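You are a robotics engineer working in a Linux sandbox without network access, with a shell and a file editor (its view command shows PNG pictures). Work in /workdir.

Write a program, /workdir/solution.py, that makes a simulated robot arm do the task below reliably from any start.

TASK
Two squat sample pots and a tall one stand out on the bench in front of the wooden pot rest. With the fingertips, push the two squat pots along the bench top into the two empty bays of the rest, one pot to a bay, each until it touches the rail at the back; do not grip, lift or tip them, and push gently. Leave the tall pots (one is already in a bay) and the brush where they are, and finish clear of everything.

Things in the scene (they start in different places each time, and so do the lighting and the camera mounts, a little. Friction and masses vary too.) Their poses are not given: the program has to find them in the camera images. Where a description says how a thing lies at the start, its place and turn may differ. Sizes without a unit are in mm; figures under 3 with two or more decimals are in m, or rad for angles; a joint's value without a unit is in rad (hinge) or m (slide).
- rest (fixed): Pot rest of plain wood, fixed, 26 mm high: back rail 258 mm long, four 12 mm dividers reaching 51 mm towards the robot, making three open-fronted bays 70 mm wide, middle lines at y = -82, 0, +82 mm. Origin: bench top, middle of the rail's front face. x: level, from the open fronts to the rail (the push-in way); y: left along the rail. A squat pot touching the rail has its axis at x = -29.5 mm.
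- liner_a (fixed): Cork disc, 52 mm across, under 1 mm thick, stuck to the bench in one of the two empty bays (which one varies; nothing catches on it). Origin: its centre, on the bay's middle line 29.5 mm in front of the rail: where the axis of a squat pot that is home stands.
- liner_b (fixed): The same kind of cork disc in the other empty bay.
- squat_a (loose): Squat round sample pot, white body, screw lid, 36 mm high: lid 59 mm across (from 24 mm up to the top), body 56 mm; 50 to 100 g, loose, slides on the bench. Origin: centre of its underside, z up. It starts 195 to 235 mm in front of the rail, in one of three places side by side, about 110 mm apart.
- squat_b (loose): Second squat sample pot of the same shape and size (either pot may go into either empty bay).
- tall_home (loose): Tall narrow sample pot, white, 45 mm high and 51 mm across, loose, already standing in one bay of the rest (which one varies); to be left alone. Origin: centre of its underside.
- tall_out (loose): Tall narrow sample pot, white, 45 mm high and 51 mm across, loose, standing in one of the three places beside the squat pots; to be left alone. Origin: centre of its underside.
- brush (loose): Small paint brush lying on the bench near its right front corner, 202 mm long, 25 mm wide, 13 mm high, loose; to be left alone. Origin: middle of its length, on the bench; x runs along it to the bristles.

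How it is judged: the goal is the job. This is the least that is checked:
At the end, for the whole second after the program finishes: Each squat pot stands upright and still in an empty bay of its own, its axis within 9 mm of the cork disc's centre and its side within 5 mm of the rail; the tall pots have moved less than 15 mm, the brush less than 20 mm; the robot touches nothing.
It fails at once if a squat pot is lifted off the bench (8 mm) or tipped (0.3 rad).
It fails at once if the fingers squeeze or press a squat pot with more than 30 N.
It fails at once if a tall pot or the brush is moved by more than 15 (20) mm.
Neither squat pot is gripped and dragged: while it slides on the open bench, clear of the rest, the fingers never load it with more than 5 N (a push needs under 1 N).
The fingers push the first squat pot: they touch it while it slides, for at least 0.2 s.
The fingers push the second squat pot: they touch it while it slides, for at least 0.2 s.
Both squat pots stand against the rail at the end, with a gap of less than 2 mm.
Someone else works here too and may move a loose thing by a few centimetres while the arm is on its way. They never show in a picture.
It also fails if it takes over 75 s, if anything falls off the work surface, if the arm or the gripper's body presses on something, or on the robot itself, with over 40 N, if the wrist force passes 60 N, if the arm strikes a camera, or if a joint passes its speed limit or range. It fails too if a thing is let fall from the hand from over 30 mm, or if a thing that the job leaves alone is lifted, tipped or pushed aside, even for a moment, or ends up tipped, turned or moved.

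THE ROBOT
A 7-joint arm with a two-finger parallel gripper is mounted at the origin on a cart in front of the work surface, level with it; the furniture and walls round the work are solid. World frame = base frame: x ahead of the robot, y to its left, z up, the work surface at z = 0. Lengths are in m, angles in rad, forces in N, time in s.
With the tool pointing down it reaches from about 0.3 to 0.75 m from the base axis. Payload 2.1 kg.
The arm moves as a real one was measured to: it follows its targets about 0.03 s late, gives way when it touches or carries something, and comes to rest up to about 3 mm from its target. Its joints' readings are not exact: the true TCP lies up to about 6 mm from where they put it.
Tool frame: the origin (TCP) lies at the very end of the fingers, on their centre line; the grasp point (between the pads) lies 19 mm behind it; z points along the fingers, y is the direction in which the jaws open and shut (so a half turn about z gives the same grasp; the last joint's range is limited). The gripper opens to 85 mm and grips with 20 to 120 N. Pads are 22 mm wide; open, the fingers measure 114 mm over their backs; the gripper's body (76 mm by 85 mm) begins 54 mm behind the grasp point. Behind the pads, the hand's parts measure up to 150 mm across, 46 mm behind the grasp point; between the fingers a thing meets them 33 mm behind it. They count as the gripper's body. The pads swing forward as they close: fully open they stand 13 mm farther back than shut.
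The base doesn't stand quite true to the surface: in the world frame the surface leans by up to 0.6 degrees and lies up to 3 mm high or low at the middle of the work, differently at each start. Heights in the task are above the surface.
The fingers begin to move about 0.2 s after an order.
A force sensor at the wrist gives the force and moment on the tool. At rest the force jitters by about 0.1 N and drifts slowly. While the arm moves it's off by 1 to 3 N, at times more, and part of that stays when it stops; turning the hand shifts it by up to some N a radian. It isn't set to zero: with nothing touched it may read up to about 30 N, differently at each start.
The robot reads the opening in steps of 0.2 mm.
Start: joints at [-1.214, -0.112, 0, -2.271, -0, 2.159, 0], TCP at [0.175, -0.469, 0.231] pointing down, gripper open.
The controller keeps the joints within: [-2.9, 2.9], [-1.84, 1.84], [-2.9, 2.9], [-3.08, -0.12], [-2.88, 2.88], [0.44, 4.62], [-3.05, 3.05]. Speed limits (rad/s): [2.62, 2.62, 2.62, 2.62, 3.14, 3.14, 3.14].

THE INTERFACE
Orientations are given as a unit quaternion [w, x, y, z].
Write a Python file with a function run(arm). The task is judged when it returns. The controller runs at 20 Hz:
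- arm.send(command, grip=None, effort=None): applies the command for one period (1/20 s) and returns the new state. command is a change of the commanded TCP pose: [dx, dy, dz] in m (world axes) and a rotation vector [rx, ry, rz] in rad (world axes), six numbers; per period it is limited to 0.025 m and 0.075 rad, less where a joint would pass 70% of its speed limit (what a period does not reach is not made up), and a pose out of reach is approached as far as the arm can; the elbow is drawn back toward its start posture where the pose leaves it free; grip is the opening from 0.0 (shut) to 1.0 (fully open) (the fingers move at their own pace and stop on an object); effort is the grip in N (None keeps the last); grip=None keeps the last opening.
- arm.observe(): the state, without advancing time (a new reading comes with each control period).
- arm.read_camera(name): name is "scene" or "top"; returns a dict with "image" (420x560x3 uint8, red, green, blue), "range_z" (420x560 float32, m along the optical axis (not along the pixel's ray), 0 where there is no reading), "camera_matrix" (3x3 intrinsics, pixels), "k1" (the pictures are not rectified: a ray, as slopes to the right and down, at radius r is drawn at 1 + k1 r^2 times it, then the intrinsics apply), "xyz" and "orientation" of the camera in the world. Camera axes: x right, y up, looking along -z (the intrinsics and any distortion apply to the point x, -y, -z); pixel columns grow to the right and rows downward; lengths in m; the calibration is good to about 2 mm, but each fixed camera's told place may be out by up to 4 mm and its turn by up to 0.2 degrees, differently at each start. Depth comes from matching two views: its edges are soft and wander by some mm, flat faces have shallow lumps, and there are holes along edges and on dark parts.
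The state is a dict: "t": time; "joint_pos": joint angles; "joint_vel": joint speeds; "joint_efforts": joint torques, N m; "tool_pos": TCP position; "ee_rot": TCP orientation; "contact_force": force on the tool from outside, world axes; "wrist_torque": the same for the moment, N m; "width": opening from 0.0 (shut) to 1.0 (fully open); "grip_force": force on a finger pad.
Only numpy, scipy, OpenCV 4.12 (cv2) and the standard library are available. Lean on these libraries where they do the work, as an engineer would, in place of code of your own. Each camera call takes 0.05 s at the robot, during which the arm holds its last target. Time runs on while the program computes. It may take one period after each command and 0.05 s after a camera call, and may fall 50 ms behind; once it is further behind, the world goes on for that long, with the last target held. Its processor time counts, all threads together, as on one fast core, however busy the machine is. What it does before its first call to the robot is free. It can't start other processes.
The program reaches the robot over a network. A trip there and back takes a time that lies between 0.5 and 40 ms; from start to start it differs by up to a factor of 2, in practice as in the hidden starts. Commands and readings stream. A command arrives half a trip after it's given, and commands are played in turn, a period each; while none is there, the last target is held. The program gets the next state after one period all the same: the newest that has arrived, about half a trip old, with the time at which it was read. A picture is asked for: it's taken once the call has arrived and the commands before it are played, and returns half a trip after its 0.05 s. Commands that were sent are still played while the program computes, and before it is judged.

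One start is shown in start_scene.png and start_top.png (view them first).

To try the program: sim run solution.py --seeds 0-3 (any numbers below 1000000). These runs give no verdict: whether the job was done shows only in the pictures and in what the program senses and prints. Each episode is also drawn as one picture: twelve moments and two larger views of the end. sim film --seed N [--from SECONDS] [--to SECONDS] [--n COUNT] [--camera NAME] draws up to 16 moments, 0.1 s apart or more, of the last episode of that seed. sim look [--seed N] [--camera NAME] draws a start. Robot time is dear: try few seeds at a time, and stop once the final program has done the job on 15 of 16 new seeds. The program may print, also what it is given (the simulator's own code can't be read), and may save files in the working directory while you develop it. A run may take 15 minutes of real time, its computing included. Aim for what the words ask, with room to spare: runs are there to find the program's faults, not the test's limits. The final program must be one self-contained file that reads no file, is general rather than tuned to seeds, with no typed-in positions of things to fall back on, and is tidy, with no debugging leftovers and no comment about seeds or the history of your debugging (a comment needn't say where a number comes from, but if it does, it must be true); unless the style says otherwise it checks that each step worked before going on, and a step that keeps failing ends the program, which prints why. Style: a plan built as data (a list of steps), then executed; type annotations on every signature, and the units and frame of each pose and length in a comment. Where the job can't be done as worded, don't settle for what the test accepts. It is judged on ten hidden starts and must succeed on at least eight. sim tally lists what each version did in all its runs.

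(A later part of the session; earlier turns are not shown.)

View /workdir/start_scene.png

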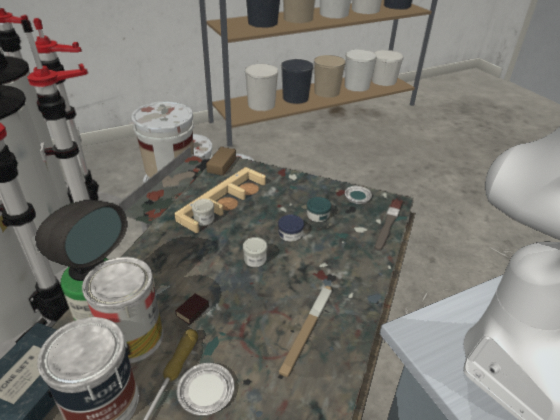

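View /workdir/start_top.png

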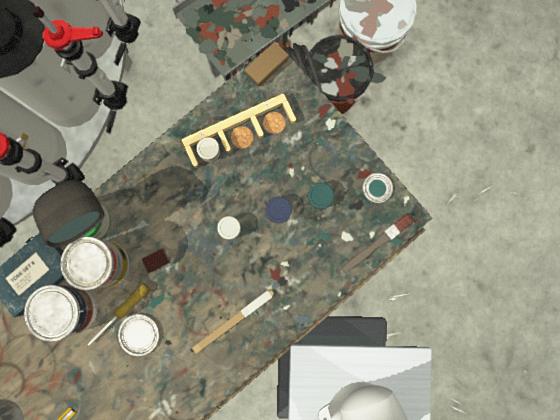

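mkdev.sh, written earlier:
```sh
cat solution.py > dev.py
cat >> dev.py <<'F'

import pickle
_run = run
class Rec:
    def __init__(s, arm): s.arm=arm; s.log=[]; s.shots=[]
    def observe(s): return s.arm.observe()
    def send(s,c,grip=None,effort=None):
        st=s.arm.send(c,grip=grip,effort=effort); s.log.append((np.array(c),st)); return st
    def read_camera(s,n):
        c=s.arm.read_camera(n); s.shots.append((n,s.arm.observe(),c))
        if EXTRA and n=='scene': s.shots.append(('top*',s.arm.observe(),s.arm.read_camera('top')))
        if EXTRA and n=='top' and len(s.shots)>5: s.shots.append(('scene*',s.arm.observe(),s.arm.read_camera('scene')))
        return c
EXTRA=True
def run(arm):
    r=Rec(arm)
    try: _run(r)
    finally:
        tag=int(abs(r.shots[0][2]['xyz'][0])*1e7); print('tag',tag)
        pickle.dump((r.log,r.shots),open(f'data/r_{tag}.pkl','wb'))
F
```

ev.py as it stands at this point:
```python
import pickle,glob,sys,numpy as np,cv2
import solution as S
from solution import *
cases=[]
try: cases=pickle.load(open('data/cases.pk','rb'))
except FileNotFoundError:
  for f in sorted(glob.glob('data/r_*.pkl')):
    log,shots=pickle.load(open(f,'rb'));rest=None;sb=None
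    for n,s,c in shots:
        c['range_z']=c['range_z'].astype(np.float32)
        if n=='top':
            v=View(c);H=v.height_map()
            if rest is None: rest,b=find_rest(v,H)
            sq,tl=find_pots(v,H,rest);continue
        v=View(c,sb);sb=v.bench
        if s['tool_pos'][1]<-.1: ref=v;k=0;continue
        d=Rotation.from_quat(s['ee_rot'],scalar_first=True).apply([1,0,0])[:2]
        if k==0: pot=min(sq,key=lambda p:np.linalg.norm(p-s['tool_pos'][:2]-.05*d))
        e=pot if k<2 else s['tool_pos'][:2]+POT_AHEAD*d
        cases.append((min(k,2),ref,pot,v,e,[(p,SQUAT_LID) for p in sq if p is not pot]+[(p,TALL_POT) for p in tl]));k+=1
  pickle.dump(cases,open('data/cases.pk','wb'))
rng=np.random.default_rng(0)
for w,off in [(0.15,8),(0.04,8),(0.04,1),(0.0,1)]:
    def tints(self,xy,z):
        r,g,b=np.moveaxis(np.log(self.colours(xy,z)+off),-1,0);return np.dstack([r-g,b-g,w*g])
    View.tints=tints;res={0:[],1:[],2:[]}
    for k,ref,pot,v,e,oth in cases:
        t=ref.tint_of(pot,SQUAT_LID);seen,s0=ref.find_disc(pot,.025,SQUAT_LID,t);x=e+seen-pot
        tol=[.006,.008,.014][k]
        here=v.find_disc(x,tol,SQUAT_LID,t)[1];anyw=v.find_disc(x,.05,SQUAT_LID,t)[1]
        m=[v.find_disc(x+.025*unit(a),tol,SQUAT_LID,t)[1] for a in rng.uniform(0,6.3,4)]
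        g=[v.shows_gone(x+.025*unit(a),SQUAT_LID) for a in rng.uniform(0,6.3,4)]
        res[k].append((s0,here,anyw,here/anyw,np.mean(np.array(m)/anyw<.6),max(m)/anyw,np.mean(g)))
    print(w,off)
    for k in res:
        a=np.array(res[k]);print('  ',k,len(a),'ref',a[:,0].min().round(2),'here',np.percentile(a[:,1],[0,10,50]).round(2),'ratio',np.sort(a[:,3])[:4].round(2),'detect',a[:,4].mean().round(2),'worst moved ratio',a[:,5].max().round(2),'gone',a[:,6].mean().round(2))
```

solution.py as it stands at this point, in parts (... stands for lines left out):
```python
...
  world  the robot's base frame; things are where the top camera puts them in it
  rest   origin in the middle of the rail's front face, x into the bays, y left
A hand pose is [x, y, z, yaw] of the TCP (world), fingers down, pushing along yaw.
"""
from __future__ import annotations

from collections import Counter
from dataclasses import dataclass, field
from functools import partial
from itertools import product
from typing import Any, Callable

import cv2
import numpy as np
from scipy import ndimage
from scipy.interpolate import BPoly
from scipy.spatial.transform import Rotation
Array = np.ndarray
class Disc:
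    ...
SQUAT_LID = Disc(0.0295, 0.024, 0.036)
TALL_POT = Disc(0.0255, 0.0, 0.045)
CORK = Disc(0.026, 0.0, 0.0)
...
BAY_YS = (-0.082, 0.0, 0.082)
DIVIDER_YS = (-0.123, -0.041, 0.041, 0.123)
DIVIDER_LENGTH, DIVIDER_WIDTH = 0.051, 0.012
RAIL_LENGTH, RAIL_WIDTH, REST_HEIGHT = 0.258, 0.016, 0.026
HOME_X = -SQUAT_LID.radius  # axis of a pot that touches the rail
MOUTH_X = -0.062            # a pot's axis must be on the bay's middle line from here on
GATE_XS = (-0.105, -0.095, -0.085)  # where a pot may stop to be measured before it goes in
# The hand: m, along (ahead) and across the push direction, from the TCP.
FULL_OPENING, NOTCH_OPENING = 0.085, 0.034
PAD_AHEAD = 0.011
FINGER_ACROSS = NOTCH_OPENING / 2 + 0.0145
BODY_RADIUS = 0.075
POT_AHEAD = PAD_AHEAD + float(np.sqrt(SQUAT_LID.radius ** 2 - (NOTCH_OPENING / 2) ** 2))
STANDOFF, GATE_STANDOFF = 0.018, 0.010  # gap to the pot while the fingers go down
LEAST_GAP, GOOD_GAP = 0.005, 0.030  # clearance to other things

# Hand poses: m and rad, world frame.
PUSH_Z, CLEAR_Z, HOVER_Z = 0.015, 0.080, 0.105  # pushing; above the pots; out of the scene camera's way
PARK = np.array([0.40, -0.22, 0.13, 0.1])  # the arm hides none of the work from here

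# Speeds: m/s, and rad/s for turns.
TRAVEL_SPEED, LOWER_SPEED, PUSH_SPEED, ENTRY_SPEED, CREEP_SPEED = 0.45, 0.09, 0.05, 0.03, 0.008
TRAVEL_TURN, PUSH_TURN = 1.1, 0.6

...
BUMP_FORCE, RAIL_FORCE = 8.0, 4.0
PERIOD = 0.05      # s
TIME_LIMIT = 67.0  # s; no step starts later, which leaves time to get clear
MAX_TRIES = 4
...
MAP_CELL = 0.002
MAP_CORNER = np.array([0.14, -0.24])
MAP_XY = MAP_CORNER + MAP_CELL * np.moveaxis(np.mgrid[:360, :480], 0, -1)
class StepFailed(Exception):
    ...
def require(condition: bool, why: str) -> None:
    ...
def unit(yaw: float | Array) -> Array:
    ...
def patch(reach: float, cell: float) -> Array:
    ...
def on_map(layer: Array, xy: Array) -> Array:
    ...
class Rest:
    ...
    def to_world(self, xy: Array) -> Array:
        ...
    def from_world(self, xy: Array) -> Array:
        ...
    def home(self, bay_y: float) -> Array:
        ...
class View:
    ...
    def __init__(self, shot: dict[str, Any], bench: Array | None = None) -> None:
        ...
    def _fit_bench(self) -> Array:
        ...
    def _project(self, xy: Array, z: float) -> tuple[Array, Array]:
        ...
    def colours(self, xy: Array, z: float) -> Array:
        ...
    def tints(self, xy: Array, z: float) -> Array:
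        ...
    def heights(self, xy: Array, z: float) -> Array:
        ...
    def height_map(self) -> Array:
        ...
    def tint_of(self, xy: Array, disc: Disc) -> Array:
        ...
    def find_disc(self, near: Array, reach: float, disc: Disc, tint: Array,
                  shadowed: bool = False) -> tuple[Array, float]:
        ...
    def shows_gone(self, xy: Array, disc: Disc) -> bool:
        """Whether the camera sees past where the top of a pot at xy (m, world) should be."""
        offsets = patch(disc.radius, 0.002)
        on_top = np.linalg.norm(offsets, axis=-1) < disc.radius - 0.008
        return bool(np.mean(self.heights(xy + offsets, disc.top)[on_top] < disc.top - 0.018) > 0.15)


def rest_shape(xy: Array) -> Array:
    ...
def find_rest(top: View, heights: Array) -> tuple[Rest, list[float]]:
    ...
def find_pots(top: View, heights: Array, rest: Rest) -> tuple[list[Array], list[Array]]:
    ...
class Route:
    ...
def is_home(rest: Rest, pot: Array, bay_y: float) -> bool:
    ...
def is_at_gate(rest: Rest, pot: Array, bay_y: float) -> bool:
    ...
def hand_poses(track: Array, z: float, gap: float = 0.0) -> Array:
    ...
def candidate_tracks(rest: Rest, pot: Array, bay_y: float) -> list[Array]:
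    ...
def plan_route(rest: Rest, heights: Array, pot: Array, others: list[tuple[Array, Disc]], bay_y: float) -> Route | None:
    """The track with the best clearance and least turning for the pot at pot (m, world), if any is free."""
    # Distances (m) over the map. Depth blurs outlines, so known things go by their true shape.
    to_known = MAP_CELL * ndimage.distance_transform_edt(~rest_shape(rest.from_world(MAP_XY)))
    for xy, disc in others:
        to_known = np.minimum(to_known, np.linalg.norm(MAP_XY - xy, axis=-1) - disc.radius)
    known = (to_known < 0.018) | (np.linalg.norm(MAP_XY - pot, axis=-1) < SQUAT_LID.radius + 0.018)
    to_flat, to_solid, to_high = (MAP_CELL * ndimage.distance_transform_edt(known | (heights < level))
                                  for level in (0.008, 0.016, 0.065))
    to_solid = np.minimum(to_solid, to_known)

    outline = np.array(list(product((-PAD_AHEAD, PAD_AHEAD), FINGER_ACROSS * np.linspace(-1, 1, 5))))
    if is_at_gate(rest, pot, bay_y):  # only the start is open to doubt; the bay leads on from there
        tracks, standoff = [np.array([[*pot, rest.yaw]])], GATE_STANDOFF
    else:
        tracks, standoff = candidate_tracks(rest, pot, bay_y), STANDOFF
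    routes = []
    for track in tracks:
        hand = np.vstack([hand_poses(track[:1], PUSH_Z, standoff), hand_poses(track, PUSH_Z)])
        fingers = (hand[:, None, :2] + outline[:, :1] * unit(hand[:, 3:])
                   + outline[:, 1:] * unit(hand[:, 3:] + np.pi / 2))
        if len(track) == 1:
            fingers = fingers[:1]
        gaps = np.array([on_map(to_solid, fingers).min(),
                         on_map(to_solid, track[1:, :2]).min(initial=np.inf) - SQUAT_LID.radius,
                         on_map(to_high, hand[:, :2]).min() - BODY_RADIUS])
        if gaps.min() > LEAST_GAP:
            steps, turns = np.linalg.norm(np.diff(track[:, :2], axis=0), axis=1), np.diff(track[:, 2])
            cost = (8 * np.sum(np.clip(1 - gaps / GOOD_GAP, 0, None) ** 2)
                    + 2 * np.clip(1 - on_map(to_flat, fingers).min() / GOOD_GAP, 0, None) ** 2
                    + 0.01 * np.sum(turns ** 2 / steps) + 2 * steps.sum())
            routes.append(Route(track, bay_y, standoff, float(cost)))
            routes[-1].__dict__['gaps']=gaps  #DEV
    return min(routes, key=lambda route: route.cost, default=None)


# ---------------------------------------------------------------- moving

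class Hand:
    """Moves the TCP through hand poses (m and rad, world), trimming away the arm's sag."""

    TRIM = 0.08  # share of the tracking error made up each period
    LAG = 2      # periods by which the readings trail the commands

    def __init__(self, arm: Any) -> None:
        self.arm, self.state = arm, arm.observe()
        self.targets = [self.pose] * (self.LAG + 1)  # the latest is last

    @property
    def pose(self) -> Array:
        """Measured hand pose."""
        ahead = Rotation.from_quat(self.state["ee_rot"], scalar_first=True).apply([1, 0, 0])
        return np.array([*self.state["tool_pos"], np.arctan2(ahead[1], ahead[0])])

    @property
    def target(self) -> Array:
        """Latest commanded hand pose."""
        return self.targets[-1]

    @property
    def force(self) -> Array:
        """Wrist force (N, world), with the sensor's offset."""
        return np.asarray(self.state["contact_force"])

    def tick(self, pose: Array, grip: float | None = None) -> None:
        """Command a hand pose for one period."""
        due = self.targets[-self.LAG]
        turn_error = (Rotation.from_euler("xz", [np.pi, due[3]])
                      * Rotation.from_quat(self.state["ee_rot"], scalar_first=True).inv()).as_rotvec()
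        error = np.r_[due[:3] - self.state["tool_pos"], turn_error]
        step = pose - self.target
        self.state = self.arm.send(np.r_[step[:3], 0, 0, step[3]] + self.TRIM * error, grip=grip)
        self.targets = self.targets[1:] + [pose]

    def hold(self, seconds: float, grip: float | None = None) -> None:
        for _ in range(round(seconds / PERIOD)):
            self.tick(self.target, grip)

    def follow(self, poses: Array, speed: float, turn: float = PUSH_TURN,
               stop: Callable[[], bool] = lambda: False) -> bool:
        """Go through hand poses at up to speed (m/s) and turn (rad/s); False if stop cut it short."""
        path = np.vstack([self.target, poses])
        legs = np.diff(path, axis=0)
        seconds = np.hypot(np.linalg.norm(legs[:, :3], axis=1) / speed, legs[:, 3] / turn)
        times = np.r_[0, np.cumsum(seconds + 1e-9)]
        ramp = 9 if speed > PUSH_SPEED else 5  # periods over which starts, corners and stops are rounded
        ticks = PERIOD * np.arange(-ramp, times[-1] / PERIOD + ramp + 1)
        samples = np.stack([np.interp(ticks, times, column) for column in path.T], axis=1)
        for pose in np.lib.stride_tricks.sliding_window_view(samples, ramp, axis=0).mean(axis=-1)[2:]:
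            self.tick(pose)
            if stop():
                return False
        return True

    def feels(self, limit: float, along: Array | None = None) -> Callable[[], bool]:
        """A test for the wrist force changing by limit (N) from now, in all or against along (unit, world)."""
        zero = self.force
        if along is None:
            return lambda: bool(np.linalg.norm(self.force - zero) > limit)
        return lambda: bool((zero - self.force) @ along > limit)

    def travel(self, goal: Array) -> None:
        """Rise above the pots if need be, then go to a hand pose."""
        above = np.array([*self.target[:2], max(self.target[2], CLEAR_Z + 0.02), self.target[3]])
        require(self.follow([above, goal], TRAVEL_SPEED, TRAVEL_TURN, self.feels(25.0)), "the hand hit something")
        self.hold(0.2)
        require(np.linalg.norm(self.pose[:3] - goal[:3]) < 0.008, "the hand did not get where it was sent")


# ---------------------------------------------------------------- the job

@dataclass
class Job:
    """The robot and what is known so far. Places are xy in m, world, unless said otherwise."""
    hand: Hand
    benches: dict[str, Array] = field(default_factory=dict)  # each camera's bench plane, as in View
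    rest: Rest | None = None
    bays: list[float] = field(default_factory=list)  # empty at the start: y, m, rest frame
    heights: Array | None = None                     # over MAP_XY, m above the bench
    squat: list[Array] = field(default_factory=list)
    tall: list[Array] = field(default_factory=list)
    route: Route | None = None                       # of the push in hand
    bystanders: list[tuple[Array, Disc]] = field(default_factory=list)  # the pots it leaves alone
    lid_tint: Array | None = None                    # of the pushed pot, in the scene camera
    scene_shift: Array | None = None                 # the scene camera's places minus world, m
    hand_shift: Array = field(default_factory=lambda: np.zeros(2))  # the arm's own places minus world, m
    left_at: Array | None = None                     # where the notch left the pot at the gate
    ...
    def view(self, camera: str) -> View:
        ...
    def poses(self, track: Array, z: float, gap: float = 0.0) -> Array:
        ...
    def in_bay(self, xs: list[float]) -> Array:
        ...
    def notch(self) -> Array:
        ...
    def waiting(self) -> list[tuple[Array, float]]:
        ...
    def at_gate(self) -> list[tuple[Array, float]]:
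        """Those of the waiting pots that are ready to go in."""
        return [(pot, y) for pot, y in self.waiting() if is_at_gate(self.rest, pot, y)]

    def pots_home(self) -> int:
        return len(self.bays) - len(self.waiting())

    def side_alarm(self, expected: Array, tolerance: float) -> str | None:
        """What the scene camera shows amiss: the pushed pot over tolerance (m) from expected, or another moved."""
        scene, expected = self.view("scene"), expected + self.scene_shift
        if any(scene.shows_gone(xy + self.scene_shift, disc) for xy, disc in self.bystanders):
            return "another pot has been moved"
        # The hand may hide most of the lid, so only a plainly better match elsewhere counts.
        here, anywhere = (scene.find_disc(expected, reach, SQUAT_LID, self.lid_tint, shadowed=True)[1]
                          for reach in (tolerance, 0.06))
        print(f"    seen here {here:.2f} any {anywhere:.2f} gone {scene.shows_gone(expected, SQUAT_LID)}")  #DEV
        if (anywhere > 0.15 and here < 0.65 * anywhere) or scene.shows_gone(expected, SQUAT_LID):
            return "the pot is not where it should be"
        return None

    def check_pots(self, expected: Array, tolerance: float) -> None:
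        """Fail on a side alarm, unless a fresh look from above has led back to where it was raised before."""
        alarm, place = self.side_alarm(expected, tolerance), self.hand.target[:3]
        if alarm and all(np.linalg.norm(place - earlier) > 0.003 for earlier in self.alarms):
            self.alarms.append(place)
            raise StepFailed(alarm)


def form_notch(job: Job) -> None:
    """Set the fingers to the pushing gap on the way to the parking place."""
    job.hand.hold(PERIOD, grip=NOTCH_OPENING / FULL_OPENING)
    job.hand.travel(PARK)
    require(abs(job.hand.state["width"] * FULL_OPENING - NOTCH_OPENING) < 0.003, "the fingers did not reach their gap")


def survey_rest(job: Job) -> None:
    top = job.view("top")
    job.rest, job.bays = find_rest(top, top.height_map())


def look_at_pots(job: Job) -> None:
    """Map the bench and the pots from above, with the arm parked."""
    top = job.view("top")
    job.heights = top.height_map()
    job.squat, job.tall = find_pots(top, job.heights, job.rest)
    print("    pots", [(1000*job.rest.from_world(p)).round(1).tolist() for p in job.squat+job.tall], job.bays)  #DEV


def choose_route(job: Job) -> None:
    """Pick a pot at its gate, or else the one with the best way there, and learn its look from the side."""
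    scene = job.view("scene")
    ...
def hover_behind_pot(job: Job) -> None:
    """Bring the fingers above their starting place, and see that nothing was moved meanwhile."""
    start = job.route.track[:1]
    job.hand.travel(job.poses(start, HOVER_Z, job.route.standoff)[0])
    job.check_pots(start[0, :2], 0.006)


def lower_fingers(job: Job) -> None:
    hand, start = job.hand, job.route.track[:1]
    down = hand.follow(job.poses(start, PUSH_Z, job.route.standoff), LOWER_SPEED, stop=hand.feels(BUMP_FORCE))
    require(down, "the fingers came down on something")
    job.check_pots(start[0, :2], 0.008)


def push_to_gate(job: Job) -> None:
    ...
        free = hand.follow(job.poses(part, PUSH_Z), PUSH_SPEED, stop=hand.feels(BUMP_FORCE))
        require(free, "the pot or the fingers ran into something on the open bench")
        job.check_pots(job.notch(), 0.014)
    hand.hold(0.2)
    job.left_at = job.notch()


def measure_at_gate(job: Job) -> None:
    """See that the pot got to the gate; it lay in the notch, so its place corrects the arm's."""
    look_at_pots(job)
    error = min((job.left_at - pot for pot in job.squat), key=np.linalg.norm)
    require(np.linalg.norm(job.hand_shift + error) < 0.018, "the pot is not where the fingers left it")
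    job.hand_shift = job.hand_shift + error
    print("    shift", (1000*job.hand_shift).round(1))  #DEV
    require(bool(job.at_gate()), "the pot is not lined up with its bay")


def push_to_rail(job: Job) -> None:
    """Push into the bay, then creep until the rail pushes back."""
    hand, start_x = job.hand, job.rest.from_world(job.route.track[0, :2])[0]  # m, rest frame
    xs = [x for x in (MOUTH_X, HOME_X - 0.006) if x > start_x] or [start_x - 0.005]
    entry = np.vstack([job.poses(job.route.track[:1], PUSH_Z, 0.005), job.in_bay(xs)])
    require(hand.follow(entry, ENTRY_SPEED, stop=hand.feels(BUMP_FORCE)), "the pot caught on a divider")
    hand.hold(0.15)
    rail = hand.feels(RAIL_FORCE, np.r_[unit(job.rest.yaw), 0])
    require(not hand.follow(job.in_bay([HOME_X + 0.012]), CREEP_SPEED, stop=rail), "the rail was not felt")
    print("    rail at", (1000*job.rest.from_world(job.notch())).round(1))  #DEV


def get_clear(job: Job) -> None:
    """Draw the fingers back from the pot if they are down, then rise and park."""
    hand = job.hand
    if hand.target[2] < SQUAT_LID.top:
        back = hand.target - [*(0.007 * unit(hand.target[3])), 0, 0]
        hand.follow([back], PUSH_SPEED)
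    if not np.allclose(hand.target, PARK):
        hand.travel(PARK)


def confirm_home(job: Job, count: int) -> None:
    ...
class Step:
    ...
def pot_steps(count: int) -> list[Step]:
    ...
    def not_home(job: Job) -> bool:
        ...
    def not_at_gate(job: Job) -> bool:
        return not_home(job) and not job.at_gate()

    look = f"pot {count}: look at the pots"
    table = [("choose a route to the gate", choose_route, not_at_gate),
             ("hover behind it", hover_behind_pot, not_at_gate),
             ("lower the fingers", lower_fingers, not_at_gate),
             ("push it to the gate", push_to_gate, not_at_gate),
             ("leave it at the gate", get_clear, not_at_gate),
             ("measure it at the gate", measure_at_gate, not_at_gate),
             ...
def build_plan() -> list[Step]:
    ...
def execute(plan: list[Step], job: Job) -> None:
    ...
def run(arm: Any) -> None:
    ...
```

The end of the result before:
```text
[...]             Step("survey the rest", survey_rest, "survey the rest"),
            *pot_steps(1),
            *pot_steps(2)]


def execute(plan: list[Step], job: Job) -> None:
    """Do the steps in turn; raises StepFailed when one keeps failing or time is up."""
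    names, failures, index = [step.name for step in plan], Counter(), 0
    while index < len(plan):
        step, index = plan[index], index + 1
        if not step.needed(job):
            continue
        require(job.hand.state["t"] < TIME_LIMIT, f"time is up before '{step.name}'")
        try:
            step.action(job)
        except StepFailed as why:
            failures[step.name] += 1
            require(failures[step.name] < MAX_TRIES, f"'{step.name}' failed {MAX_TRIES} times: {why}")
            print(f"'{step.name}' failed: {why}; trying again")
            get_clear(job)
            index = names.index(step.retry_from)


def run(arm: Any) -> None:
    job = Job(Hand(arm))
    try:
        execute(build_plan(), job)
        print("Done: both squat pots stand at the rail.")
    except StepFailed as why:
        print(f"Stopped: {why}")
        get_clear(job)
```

```bash
cd /workdir; cat > ev2.py <<'E'
import pickle,numpy as np
from solution import *
cases=pickle.load(open('data/cases.pk','rb'));rng=np.random.default_rng(0)
C=[]
for k,ref,pot,v,e,oth in cases:
    t=ref.tint_of(pot,SQUAT_LID);seen,s0=ref.find_disc(pot,.025,SQUAT_LID,t,True);C.append((k,v,seen-pot,oth+[(e,SQUAT_LID)]*(k<2)))
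def frac(v,xy,d,inset,drop):
    o=patch(d.radius,.002);m=np.linalg.norm(o,axis=-1)<d.radius-inset
    return np.mean(v.heights(xy+o,d.top)[m]<d.top-drop)
for inset,drop in[(.008,.018),(.008,.024),(.012,.018),(.012,.012),(.015,.012)]:
    a=[];b=[]
    for k,v,sh,oth in C:
        for xy,d in oth:
            a.append(frac(v,xy+sh+rng.normal(0,.002,2),d,inset,drop))
            if k==0:b+=[frac(v,xy+sh+.03*unit(x),d,inset,drop) for x in rng.uniform(0,6.3,3)]
    b=np.array(b);print(inset,drop,len(a),np.sort(a)[-6:].round(2),[(th,(b>th).mean().round(2)) for th in(.15,.25,.35,.45)])
E
python3 ev2.py
```

```text
0.008 0.018 494 [0.1  0.1  0.1  0.12 0.15 0.17] [(0.15, np.float64(0.75)), (0.25, np.float64(0.68)), (0.35, np.float64(0.6)), (0.45, np.float64(0.52))]
0.008 0.024 494 [0.05 0.07 0.07 0.07 0.08 0.14] [(0.15, np.float64(0.67)), (0.25, np.float64(0.58)), (0.35, np.float64(0.48)), (0.45, np.float64(0.37))]
0.012 0.018 494 [0.03 0.03 0.05 0.06 0.08 0.1 ] [(0.15, np.float64(0.71)), (0.25, np.float64(0.64)), (0.35, np.float64(0.58)), (0.45, np.float64(0.49))]
0.012 0.012 494 [0.14 0.14 0.16 0.18 0.19 0.21] [(0.15, np.float64(0.81)), (0.25, np.float64(0.74)), (0.35, np.float64(0.65)), (0.45, np.float64(0.56))]
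0.015 0.012 494 [0.11 0.11 0.11 0.12 0.14 0.21] [(0.15, np.float64(0.78)), (0.25, np.float64(0.71)), (0.35, np.float64(0.64)), (0.45, np.float64(0.56))]
```

```bash
cd /workdir; python3 - <<'E'
s=''.join(l for l in open('solution.py') if '#DEV' not in l)
def rep(a,b):
    global s
    assert s.count(a)==1,a
    s=s.replace(a,b)
rep("disc.radius - 0.008\n","disc.radius - 0.012\n")
rep("< disc.top - 0.018) > 0.15)","< disc.top - 0.015) > 0.3)")
rep("PUSH_Z, CLEAR_Z, HOVER_Z = 0.015, 0.080, 0.105  # pushing; above the pots; out of the scene camera's way",
    "PUSH_Z, HOVER_Z = 0.015, 0.105  # hovering, the hand clears the pots and the scene camera sees under it")
rep("max(self.target[2], CLEAR_Z + 0.02)","max(self.target[2], HOVER_Z)")
rep("# clearance to other things\n","# clearance to other things\nMAX_SHIFT = 0.015  # most that the arm's readings and the top camera can be expected to disagree\n")
rep("# where the notch left the pot at the gate","# where the notch has just left a pot")
rep('''    """Map the bench and the pots from above, with the arm parked."""
''','''    """Map the bench and the pots from above, with the arm parked; a pot just pushed corrects the arm's places."""
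''')
rep('''find_pots(top, job.heights, job.rest)
''','''find_pots(top, job.heights, job.rest)
    if job.left_at is not None:
        shift = job.hand_shift + min((job.left_at - pot for pot in job.squat), key=np.linalg.norm)
        if np.linalg.norm(shift) < MAX_SHIFT:  # otherwise the pot was not in the notch, or has been moved
            job.hand_shift = shift
        job.left_at = None
''')
a=s.index("def measure_at_gate");b=s.index("def push_to_rail")
s=s[:a]+'''def confirm_at_gate(job: Job) -> None:
    """See that a squat pot stands ready to go into its bay."""
    look_at_pots(job)
    require(bool(job.at_gate()), "the pot is not lined up with its bay")


'''+s[b:]
rep('("measure it at the gate", measure_at_gate,','("confirm it is at the gate", confirm_at_gate,')
rep('''    require(hand.follow(entry, ENTRY_SPEED, stop=hand.feels(BUMP_FORCE)), "the pot caught on a divider")
''','''    entered = hand.follow(entry, ENTRY_SPEED, stop=hand.feels(BUMP_FORCE))
    job.left_at = job.notch()
    require(entered, "the pot caught on the rest")
''')
rep('''    require(not hand.follow(job.in_bay([HOME_X + 0.012]), CREEP_SPEED, stop=rail), "the rail was not felt")
''','''    felt = not hand.follow(job.in_bay([HOME_X + 0.012]), CREEP_SPEED, stop=rail)
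    job.left_at = job.notch()
    require(felt, "the rail was not felt")
''')
rep("if hand.target[2] < SQUAT_LID.top:","if np.isclose(hand.target[2], PUSH_Z):")
rep('''def survey_rest(job: Job) -> None:
''','''def survey_rest(job: Job) -> None:
    """Find the rest and its empty bays."""
''')
rep('''def lower_fingers(job: Job) -> None:
''','''def lower_fingers(job: Job) -> None:
    """Go down to pushing height behind the pot, and look again."""
''')
rep('''    def hold(self, seconds: float, grip: float | None = None) -> None:
''','''    def hold(self, seconds: float, grip: float | None = None) -> None:
        """Stay put; grip is the opening from 0 (shut) to 1."""
''')
rep('''def side_alarm(self, expected: Array, tolerance: float) -> str | None:
        """What the scene camera shows amiss: the pushed pot over tolerance (m) from expected, or another moved."""''','''def side_alarm(self, expected: Array, tolerance: float) -> str | None:
        """What the scene camera shows amiss: the pushed pot over tolerance (m) from expected, or another moved."""''')
rep('''        """Fail on a side alarm, unless a fresh look from above has led back to where it was raised before."""
''','''        """Fail on a side alarm, but once only in one place: coming back means the top camera disproved it."""
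''')
rep('''    squat: list[Array] = field(default_factory=list)
    tall: list[Array] = field(default_factory=list)
''','''    squat: list[Array] = field(default_factory=list)  # axes at the latest look, right one first
    tall: list[Array] = field(default_factory=list)   # axes at the latest look
    tall_at_start: list[Array] = field(default_factory=list)
''')
rep('''    if job.left_at is not None:
''','''    job.tall_at_start = job.tall_at_start or job.tall
    if job.left_at is not None:
''')
rep("from dataclasses","from contextlib import suppress\nfrom dataclasses")
s=s[:s.index("def run(")]+'''def report(job: Job) -> None:
    """Print what the last look from above showed."""
    for pot, bay_y in zip(job.squat, job.bays):
        x, y = job.rest.from_world(pot)  # m, rest frame
        print(f"Squat pot: {1000 * (HOME_X - x):.1f} mm from the rail, {1000 * (y - bay_y):.1f} mm off its bay's middle")
    moved = max(min(np.linalg.norm(now - then) for now in job.tall) for then in job.tall_at_start)  # m
    print(f"Done. The tall pots are within {1000 * moved:.1f} mm of where they were.")


def run(arm: Any) -> None:
    job = Job(Hand(arm))
    try:
        execute(build_plan(), job)
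    except StepFailed as why:
        print(f"Stopped: {why}")
        with suppress(StepFailed):
            get_clear(job)
    else:
        report(job)
'''
s=s.replace("{1000 * (y - bay_y):.1f} mm off its bay's middle","{1000 * (y - bay_y):.1f} mm off centre")
open('solution.py','w').write(s)
E
awk 'length>120{print FILENAME": "FNR}' solution.py; grep -n "DEBUG\|DEV\|seed" solution.py; sed -n '/^def plan_route/,/^# ----.*moving/p' solution.py; rm -f fake*.py; sim run solution.py --seeds 100-103
```

```text
def plan_route(rest: Rest, heights: Array, pot: Array, others: list[tuple[Array, Disc]], bay_y: float) -> Route | None:
    """The track with the best clearance and least turning for the pot at pot (m, world), if any is free."""
    # Distances (m) over the map. Depth blurs outlines, so known things go by their true shape.
    to_known = MAP_CELL * ndimage.distance_transform_edt(~rest_shape(rest.from_world(MAP_XY)))
    for xy, disc in others:
        to_known = np.minimum(to_known, np.linalg.norm(MAP_XY - xy, axis=-1) - disc.radius)
    known = (to_known < 0.018) | (np.linalg.norm(MAP_XY - pot, axis=-1) < SQUAT_LID.radius + 0.018)
    to_flat, to_solid, to_high = (MAP_CELL * ndimage.distance_transform_edt(known | (heights < level))
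                                  for level in (0.008, 0.016, 0.065))
    to_solid = np.minimum(to_solid, to_known)

    outline = np.array(list(product((-PAD_AHEAD, PAD_AHEAD), FINGER_ACROSS * np.linspace(-1, 1, 5))))
    if is_at_gate(rest, pot, bay_y):  # only the start is open to doubt; the bay leads on from there
        tracks, standoff = [np.array([[*pot, rest.yaw]])], GATE_STANDOFF
    else:
        tracks, standoff = candidate_tracks(rest, pot, bay_y), STANDOFF
    routes = []
    for track in tracks:
        hand = np.vstack([hand_poses(track[:1], PUSH_Z, standoff), hand_poses(track, PUSH_Z)])
        fingers = (hand[:, None, :2] + outline[:, :1] * unit(hand[:, 3:])
                   + outline[:, 1:] * unit(hand[:, 3:] + np.pi / 2))
        if len(track) == 1:
            fingers = fingers[:1]
        gaps = np.array([on_map(to_solid, fingers).min(),
                         on_map(to_solid, track[1:, :2]).min(initial=np.inf) - SQUAT_LID.radius,
                         on_map(to_high, hand[:, :2]).min() - BODY_RADIUS])
        if gaps.min() > LEAST_GAP:
            steps, turns = np.linalg.norm(np.diff(track[:, :2], axis=0), axis=1), np.diff(track[:, 2])
            cost = (8 * np.sum(np.clip(1 - gaps / GOOD_GAP, 0, None) ** 2)
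                    + 2 * np.clip(1 - on_map(to_flat, fingers).min() / GOOD_GAP, 0, None) ** 2
                    + 0.01 * np.sum(turns ** 2 / steps) + 2 * steps.sum())
            routes.append(Route(track, bay_y, standoff, float(cost)))
    return min(routes, key=lambda route: route.cost, default=None)


# ---------------------------------------------------------------- moving
seed 100: ran (47.95 s, 0.75 s of it while the program computed)
  peaks (forces smoothed over 0.04 s; joint_speed as a share of its limit): {'wrist_N': 5.97, 'joint_speed': 0.51}
  printed:
    Squat pot: -0.8 mm from the rail, 0.1 mm off centre
    Squat pot: -1.0 mm from the rail, 0.1 mm off centre
    Done. The tall pots are within 0.0 mm of where they were.
seed 101: ran (48.96 s, 0.73 s of it while the program computed)
  peaks (forces smoothed over 0.04 s; joint_speed as a share of its limit): {'wrist_N': 5.71, 'joint_speed': 0.43}
  printed:
    Squat pot: -0.5 mm from the rail, 1.0 mm off centre
    Squat pot: 0.0 mm from the rail, 1.5 mm off centre
    Done. The tall pots are within 0.1 mm of where they were.
seed 102: ran (43.88 s, 0.71 s of it while the program computed)
  peaks (forces smoothed over 0.04 s; joint_speed as a share of its limit): {'wrist_N': 5.4, 'joint_speed': 0.38}
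  printed:
    Squat pot: -0.1 mm from the rail, -0.0 mm off centre
    Squat pot: -0.4 mm from the rail, -0.2 mm off centre
    Done. The tall pots are within 0.1 mm of where they were.
seed 103: ran (48.16 s, 0.79 s of it while the program computed)
  peaks (forces smoothed over 0.04 s; joint_speed as a share of its limit): {'wrist_N': 5.48, 'joint_speed': 0.4}
  printed:
    Squat pot: 0.2 mm from the rail, -0.5 mm off centre
    Squat pot: 0.1 mm from the rail, 0.3 mm off centre
    Done. The tall pots are within 0.1 mm of where they were.
seed 100 drawn, picture: /workdir/pics/film_39_100.png
seed 101 drawn, picture: /workdir/pics/film_39_101.png
seed 102 drawn, picture: /workdir/pics/film_39_102.png
seed 103 drawn, picture: /workdir/pics/film_39_103.png
4 run
```

```bash
cd /workdir; sim run solution.py --seeds 104-109 | grep -v "drawn\|printed"
```

```text
seed 104: ran (44.46 s, 0.72 s of it while the program computed)
  peaks (forces smoothed over 0.04 s; joint_speed as a share of its limit): {'wrist_N': 5.19, 'joint_speed': 0.34}
    Squat pot: -0.3 mm from the rail, -0.0 mm off centre
    Squat pot: -0.2 mm from the rail, 0.5 mm off centre
    Done. The tall pots are within 0.0 mm of where they were.
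seed 105: ran (46.96 s, 0.73 s of it while the program computed)
  peaks (forces smoothed over 0.04 s; joint_speed as a share of its limit): {'wrist_N': 4.93, 'joint_speed': 0.43}
    Squat pot: -0.2 mm from the rail, -0.3 mm off centre
    Squat pot: -0.1 mm from the rail, 0.2 mm off centre
    Done. The tall pots are within 0.1 mm of where they were.
seed 106: ran (47.36 s, 0.78 s of it while the program computed)
  peaks (forces smoothed over 0.04 s; joint_speed as a share of its limit): {'wrist_N': 5.43, 'joint_speed': 0.46}
    Squat pot: -0.3 mm from the rail, 0.1 mm off centre
    Squat pot: -0.1 mm from the rail, 1.0 mm off centre
    Done. The tall pots are within 0.1 mm of where they were.
seed 107: ran (53.68 s, 0.78 s of it while the program computed)
  peaks (forces smoothed over 0.04 s; joint_speed as a share of its limit): {'wrist_N': 5.14, 'joint_speed': 0.34}
    'pot 2: hover behind it' failed: another pot has been moved; trying again
    Squat pot: -0.5 mm from the rail, -0.0 mm off centre
    Squat pot: -0.4 mm from the rail, -0.2 mm off centre
    Done. The tall pots are within 0.0 mm of where they were.
seed 108: ran (48.68 s, 0.78 s of it while the program computed)
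  peaks (forces smoothed over 0.04 s; joint_speed as a share of its limit): {'wrist_N': 6.08, 'joint_speed': 0.44}
    Squat pot: 0.1 mm from the rail, 0.0 mm off centre
    Squat pot: 0.2 mm from the rail, 0.3 mm off centre
    Done. The tall pots are within 0.0 mm of where they were.
seed 109: ran (54.9 s, 0.88 s of it while the program computed)
  peaks (forces smoothed over 0.04 s; joint_speed as a share of its limit): {'wrist_N': 5.59, 'joint_speed': 0.43}
    'pot 1: lower the fingers' failed: the pot is not where it should be; trying again
    Squat pot: 0.1 mm from the rail, 0.0 mm off centre
    Squat pot: -0.2 mm from the rail, 0.6 mm off centre
    Done. The tall pots are within 0.1 mm of where they were.
6 run
```

```bash
cd /workdir; sim run solution.py --seeds 110-115 | grep -v "printed"; sim film --seed 109 --from 3 --to 13 --n 12 --camera top
```

```text
seed 110: ran (49.45 s, 0.74 s of it while the program computed)
  peaks (forces smoothed over 0.04 s; joint_speed as a share of its limit): {'wrist_N': 5.37, 'joint_speed': 0.46}
    Squat pot: -0.1 mm from the rail, 1.3 mm off centre
    Squat pot: -0.3 mm from the rail, 0.5 mm off centre
    Done. The tall pots are within 0.0 mm of where they were.
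seed 111: ran (49.48 s, 0.73 s of it while the program computed)
  peaks (forces smoothed over 0.04 s; joint_speed as a share of its limit): {'wrist_N': 5.38, 'joint_speed': 0.51}
    Squat pot: -0.3 mm from the rail, -0.2 mm off centre
    Squat pot: -0.3 mm from the rail, 0.2 mm off centre
    Done. The tall pots are within 0.1 mm of where they were.
seed 112: ran (48.08 s, 0.68 s of it while the program computed)
  peaks (forces smoothed over 0.04 s; joint_speed as a share of its limit): {'wrist_N': 5.38, 'joint_speed': 0.41}
    Squat pot: -0.5 mm from the rail, 0.5 mm off centre
    Squat pot: 0.1 mm from the rail, 1.6 mm off centre
    Done. The tall pots are within 0.0 mm of where they were.
seed 113: ran (46.72 s, 0.62 s of it while the program computed)
  peaks (forces smoothed over 0.04 s; joint_speed as a share of its limit): {'wrist_N': 6.01, 'joint_speed': 0.43}
    Squat pot: -0.2 mm from the rail, -0.3 mm off centre
    Squat pot: -0.2 mm from the rail, 0.4 mm off centre
    Done. The tall pots are within 0.1 mm of where they were.
seed 114: ran (56.02 s, 0.87 s of it while the program computed)
  peaks (forces smoothed over 0.04 s; joint_speed as a share of its limit): {'wrist_N': 5.65, 'joint_speed': 0.5}
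    'pot 1: lower the fingers' failed: the pot is not where it should be; trying again
    Squat pot: -0.3 mm from the rail, -1.4 mm off centre
    Squat pot: 0.0 mm from the rail, 0.2 mm off centre
    Done. The tall pots are within 0.0 mm of where they were.
seed 115: ran (49.08 s, 0.63 s of it while the program computed)
  peaks (forces smoothed over 0.04 s; joint_speed as a share of its limit): {'wrist_N': 5.44, 'joint_speed': 0.51}
    Squat pot: 0.0 mm from the rail, -0.6 mm off centre
    Squat pot: -0.3 mm from the rail, -0.2 mm off centre
    Done. The tall pots are within 0.0 mm of where they were.
seed 110 drawn, picture: /workdir/pics/film_51_110.png
seed 111 drawn, picture: /workdir/pics/film_51_111.png
seed 112 drawn, picture: /workdir/pics/film_51_112.png
seed 113 drawn, picture: /workdir/pics/film_51_113.png
seed 114 drawn, picture: /workdir/pics/film_51_114.png
seed 115 drawn, picture: /workdir/pics/film_51_115.png
6 run
picture: /workdir/pics/part_3_109.png
```

```bash
cd /workdir; python3 - <<'E'
import subprocess,cv2,numpy as np
rows=[]
for seed,a,b in[(109,0,9.6),(114,0,9.6),(107,23,30)]:
    p=subprocess.run(f'sim film --seed {seed} --from {a} --to {b} --n 3 --camera top',shell=True,capture_output=True,text=True).stdout.split()[-1]
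    rows.append(cv2.imread(p))
cv2.imwrite('pics/cmp.png',cv2.resize(np.vstack(rows),None,fx=1.4,fy=1.4))
E
sim tally solution.py
```

View /workdir/pics/cmp.png

View /workdir/pics/film_51_114.png

```text
version 1, grab.py: 16 runs, on seeds 0-15; peak wrist force 0 N, highest fall 0 mm, largest shift of a thing to be left alone 0 mm
version 2, dev.py: 2 runs, on seeds 0-1; peak wrist force 6 N, highest fall 0 mm, largest shift of a thing to be left alone 0 mm
version 3, dev.py: 4 runs, on seeds 2-5; peak wrist force 5 N, highest fall 0 mm, largest shift of a thing to be left alone 0 mm
version 4, dev.py: 6 runs, on seeds 6-11; peak wrist force 6 N, highest fall 0 mm, largest shift of a thing to be left alone 0 mm
version 5, dev.py: 5 runs, on seeds 7,12-15; peak wrist force 6 N, highest fall 0 mm, largest shift of a thing to be left alone 0 mm
version 6, fake0.py: 1 runs, on seeds 16; peak wrist force 6 N, highest fall 0 mm, largest shift of a thing to be left alone 0 mm
version 7, fake1.py: 1 runs, on seeds 17; peak wrist force 5 N, highest fall 0 mm, largest shift of a thing to be left alone 0 mm
version 8, solution.py as it stands: 16 runs, on seeds 100-115; peak wrist force 6 N, highest fall 0 mm, largest shift of a thing to be left alone 0 mm
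```

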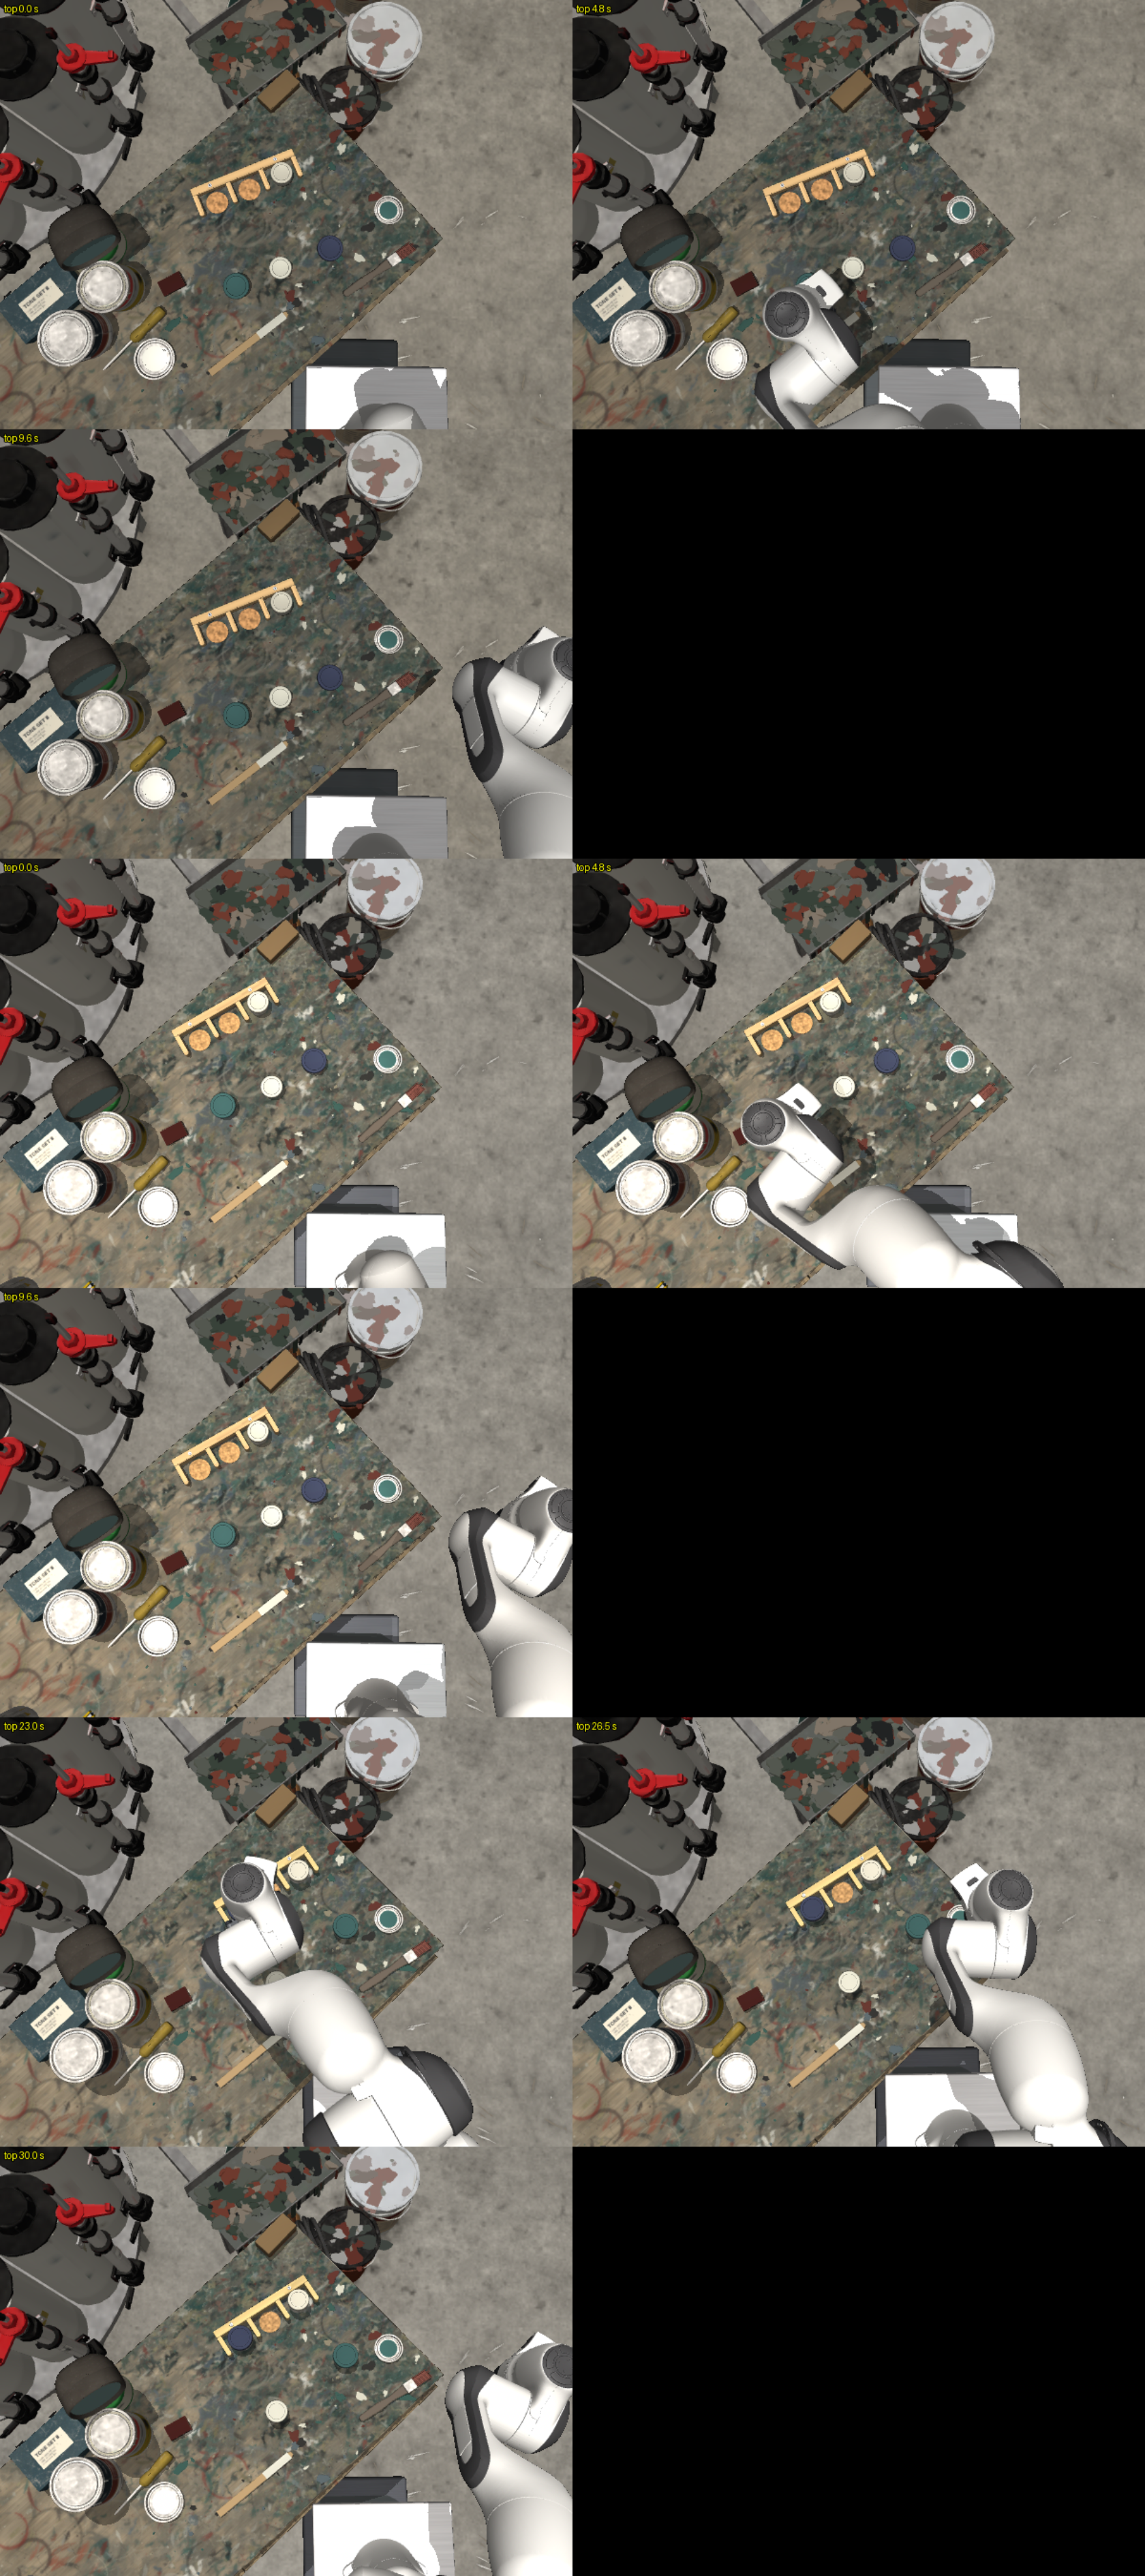

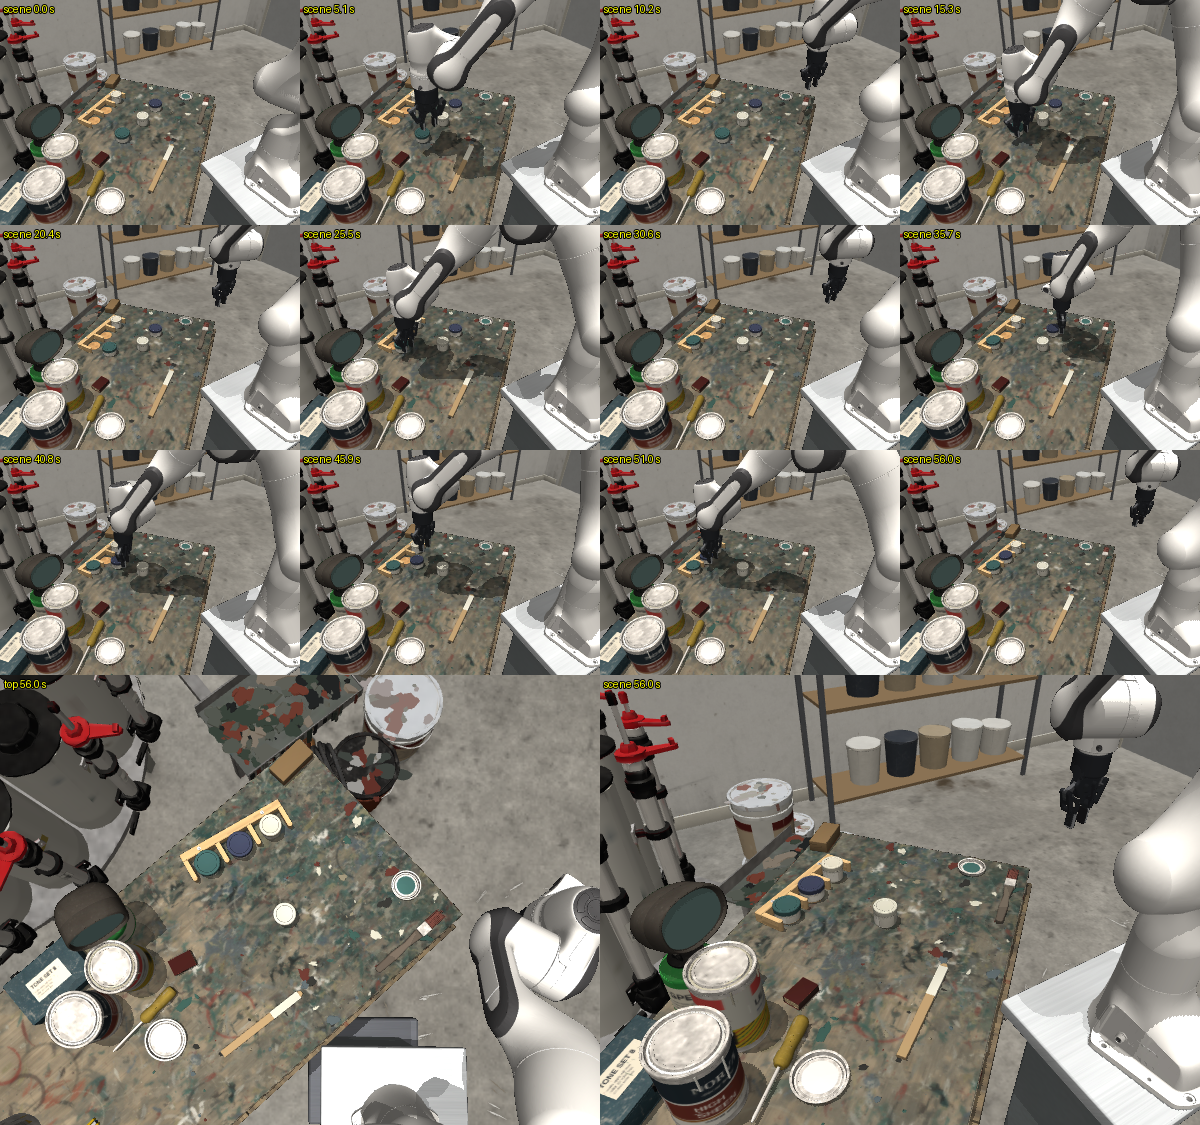

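```bash
cd /workdir; rm -rf data __pycache__ dev.py grab.py viz.py v2.py t1.py t2.py t3.py tr.py lag.py sh.py ev.py ev2.py mkdev.sh o.txt; ls; sim tally solution.py | tail -1
```

```text
pics
solution.py
start_scene.png
start_top.png
version 8, solution.py as it stands: 16 runs, on seeds 100-115; peak wrist force 6 N, highest fall 0 mm, largest shift of a thing to be left alone 0 mm
```

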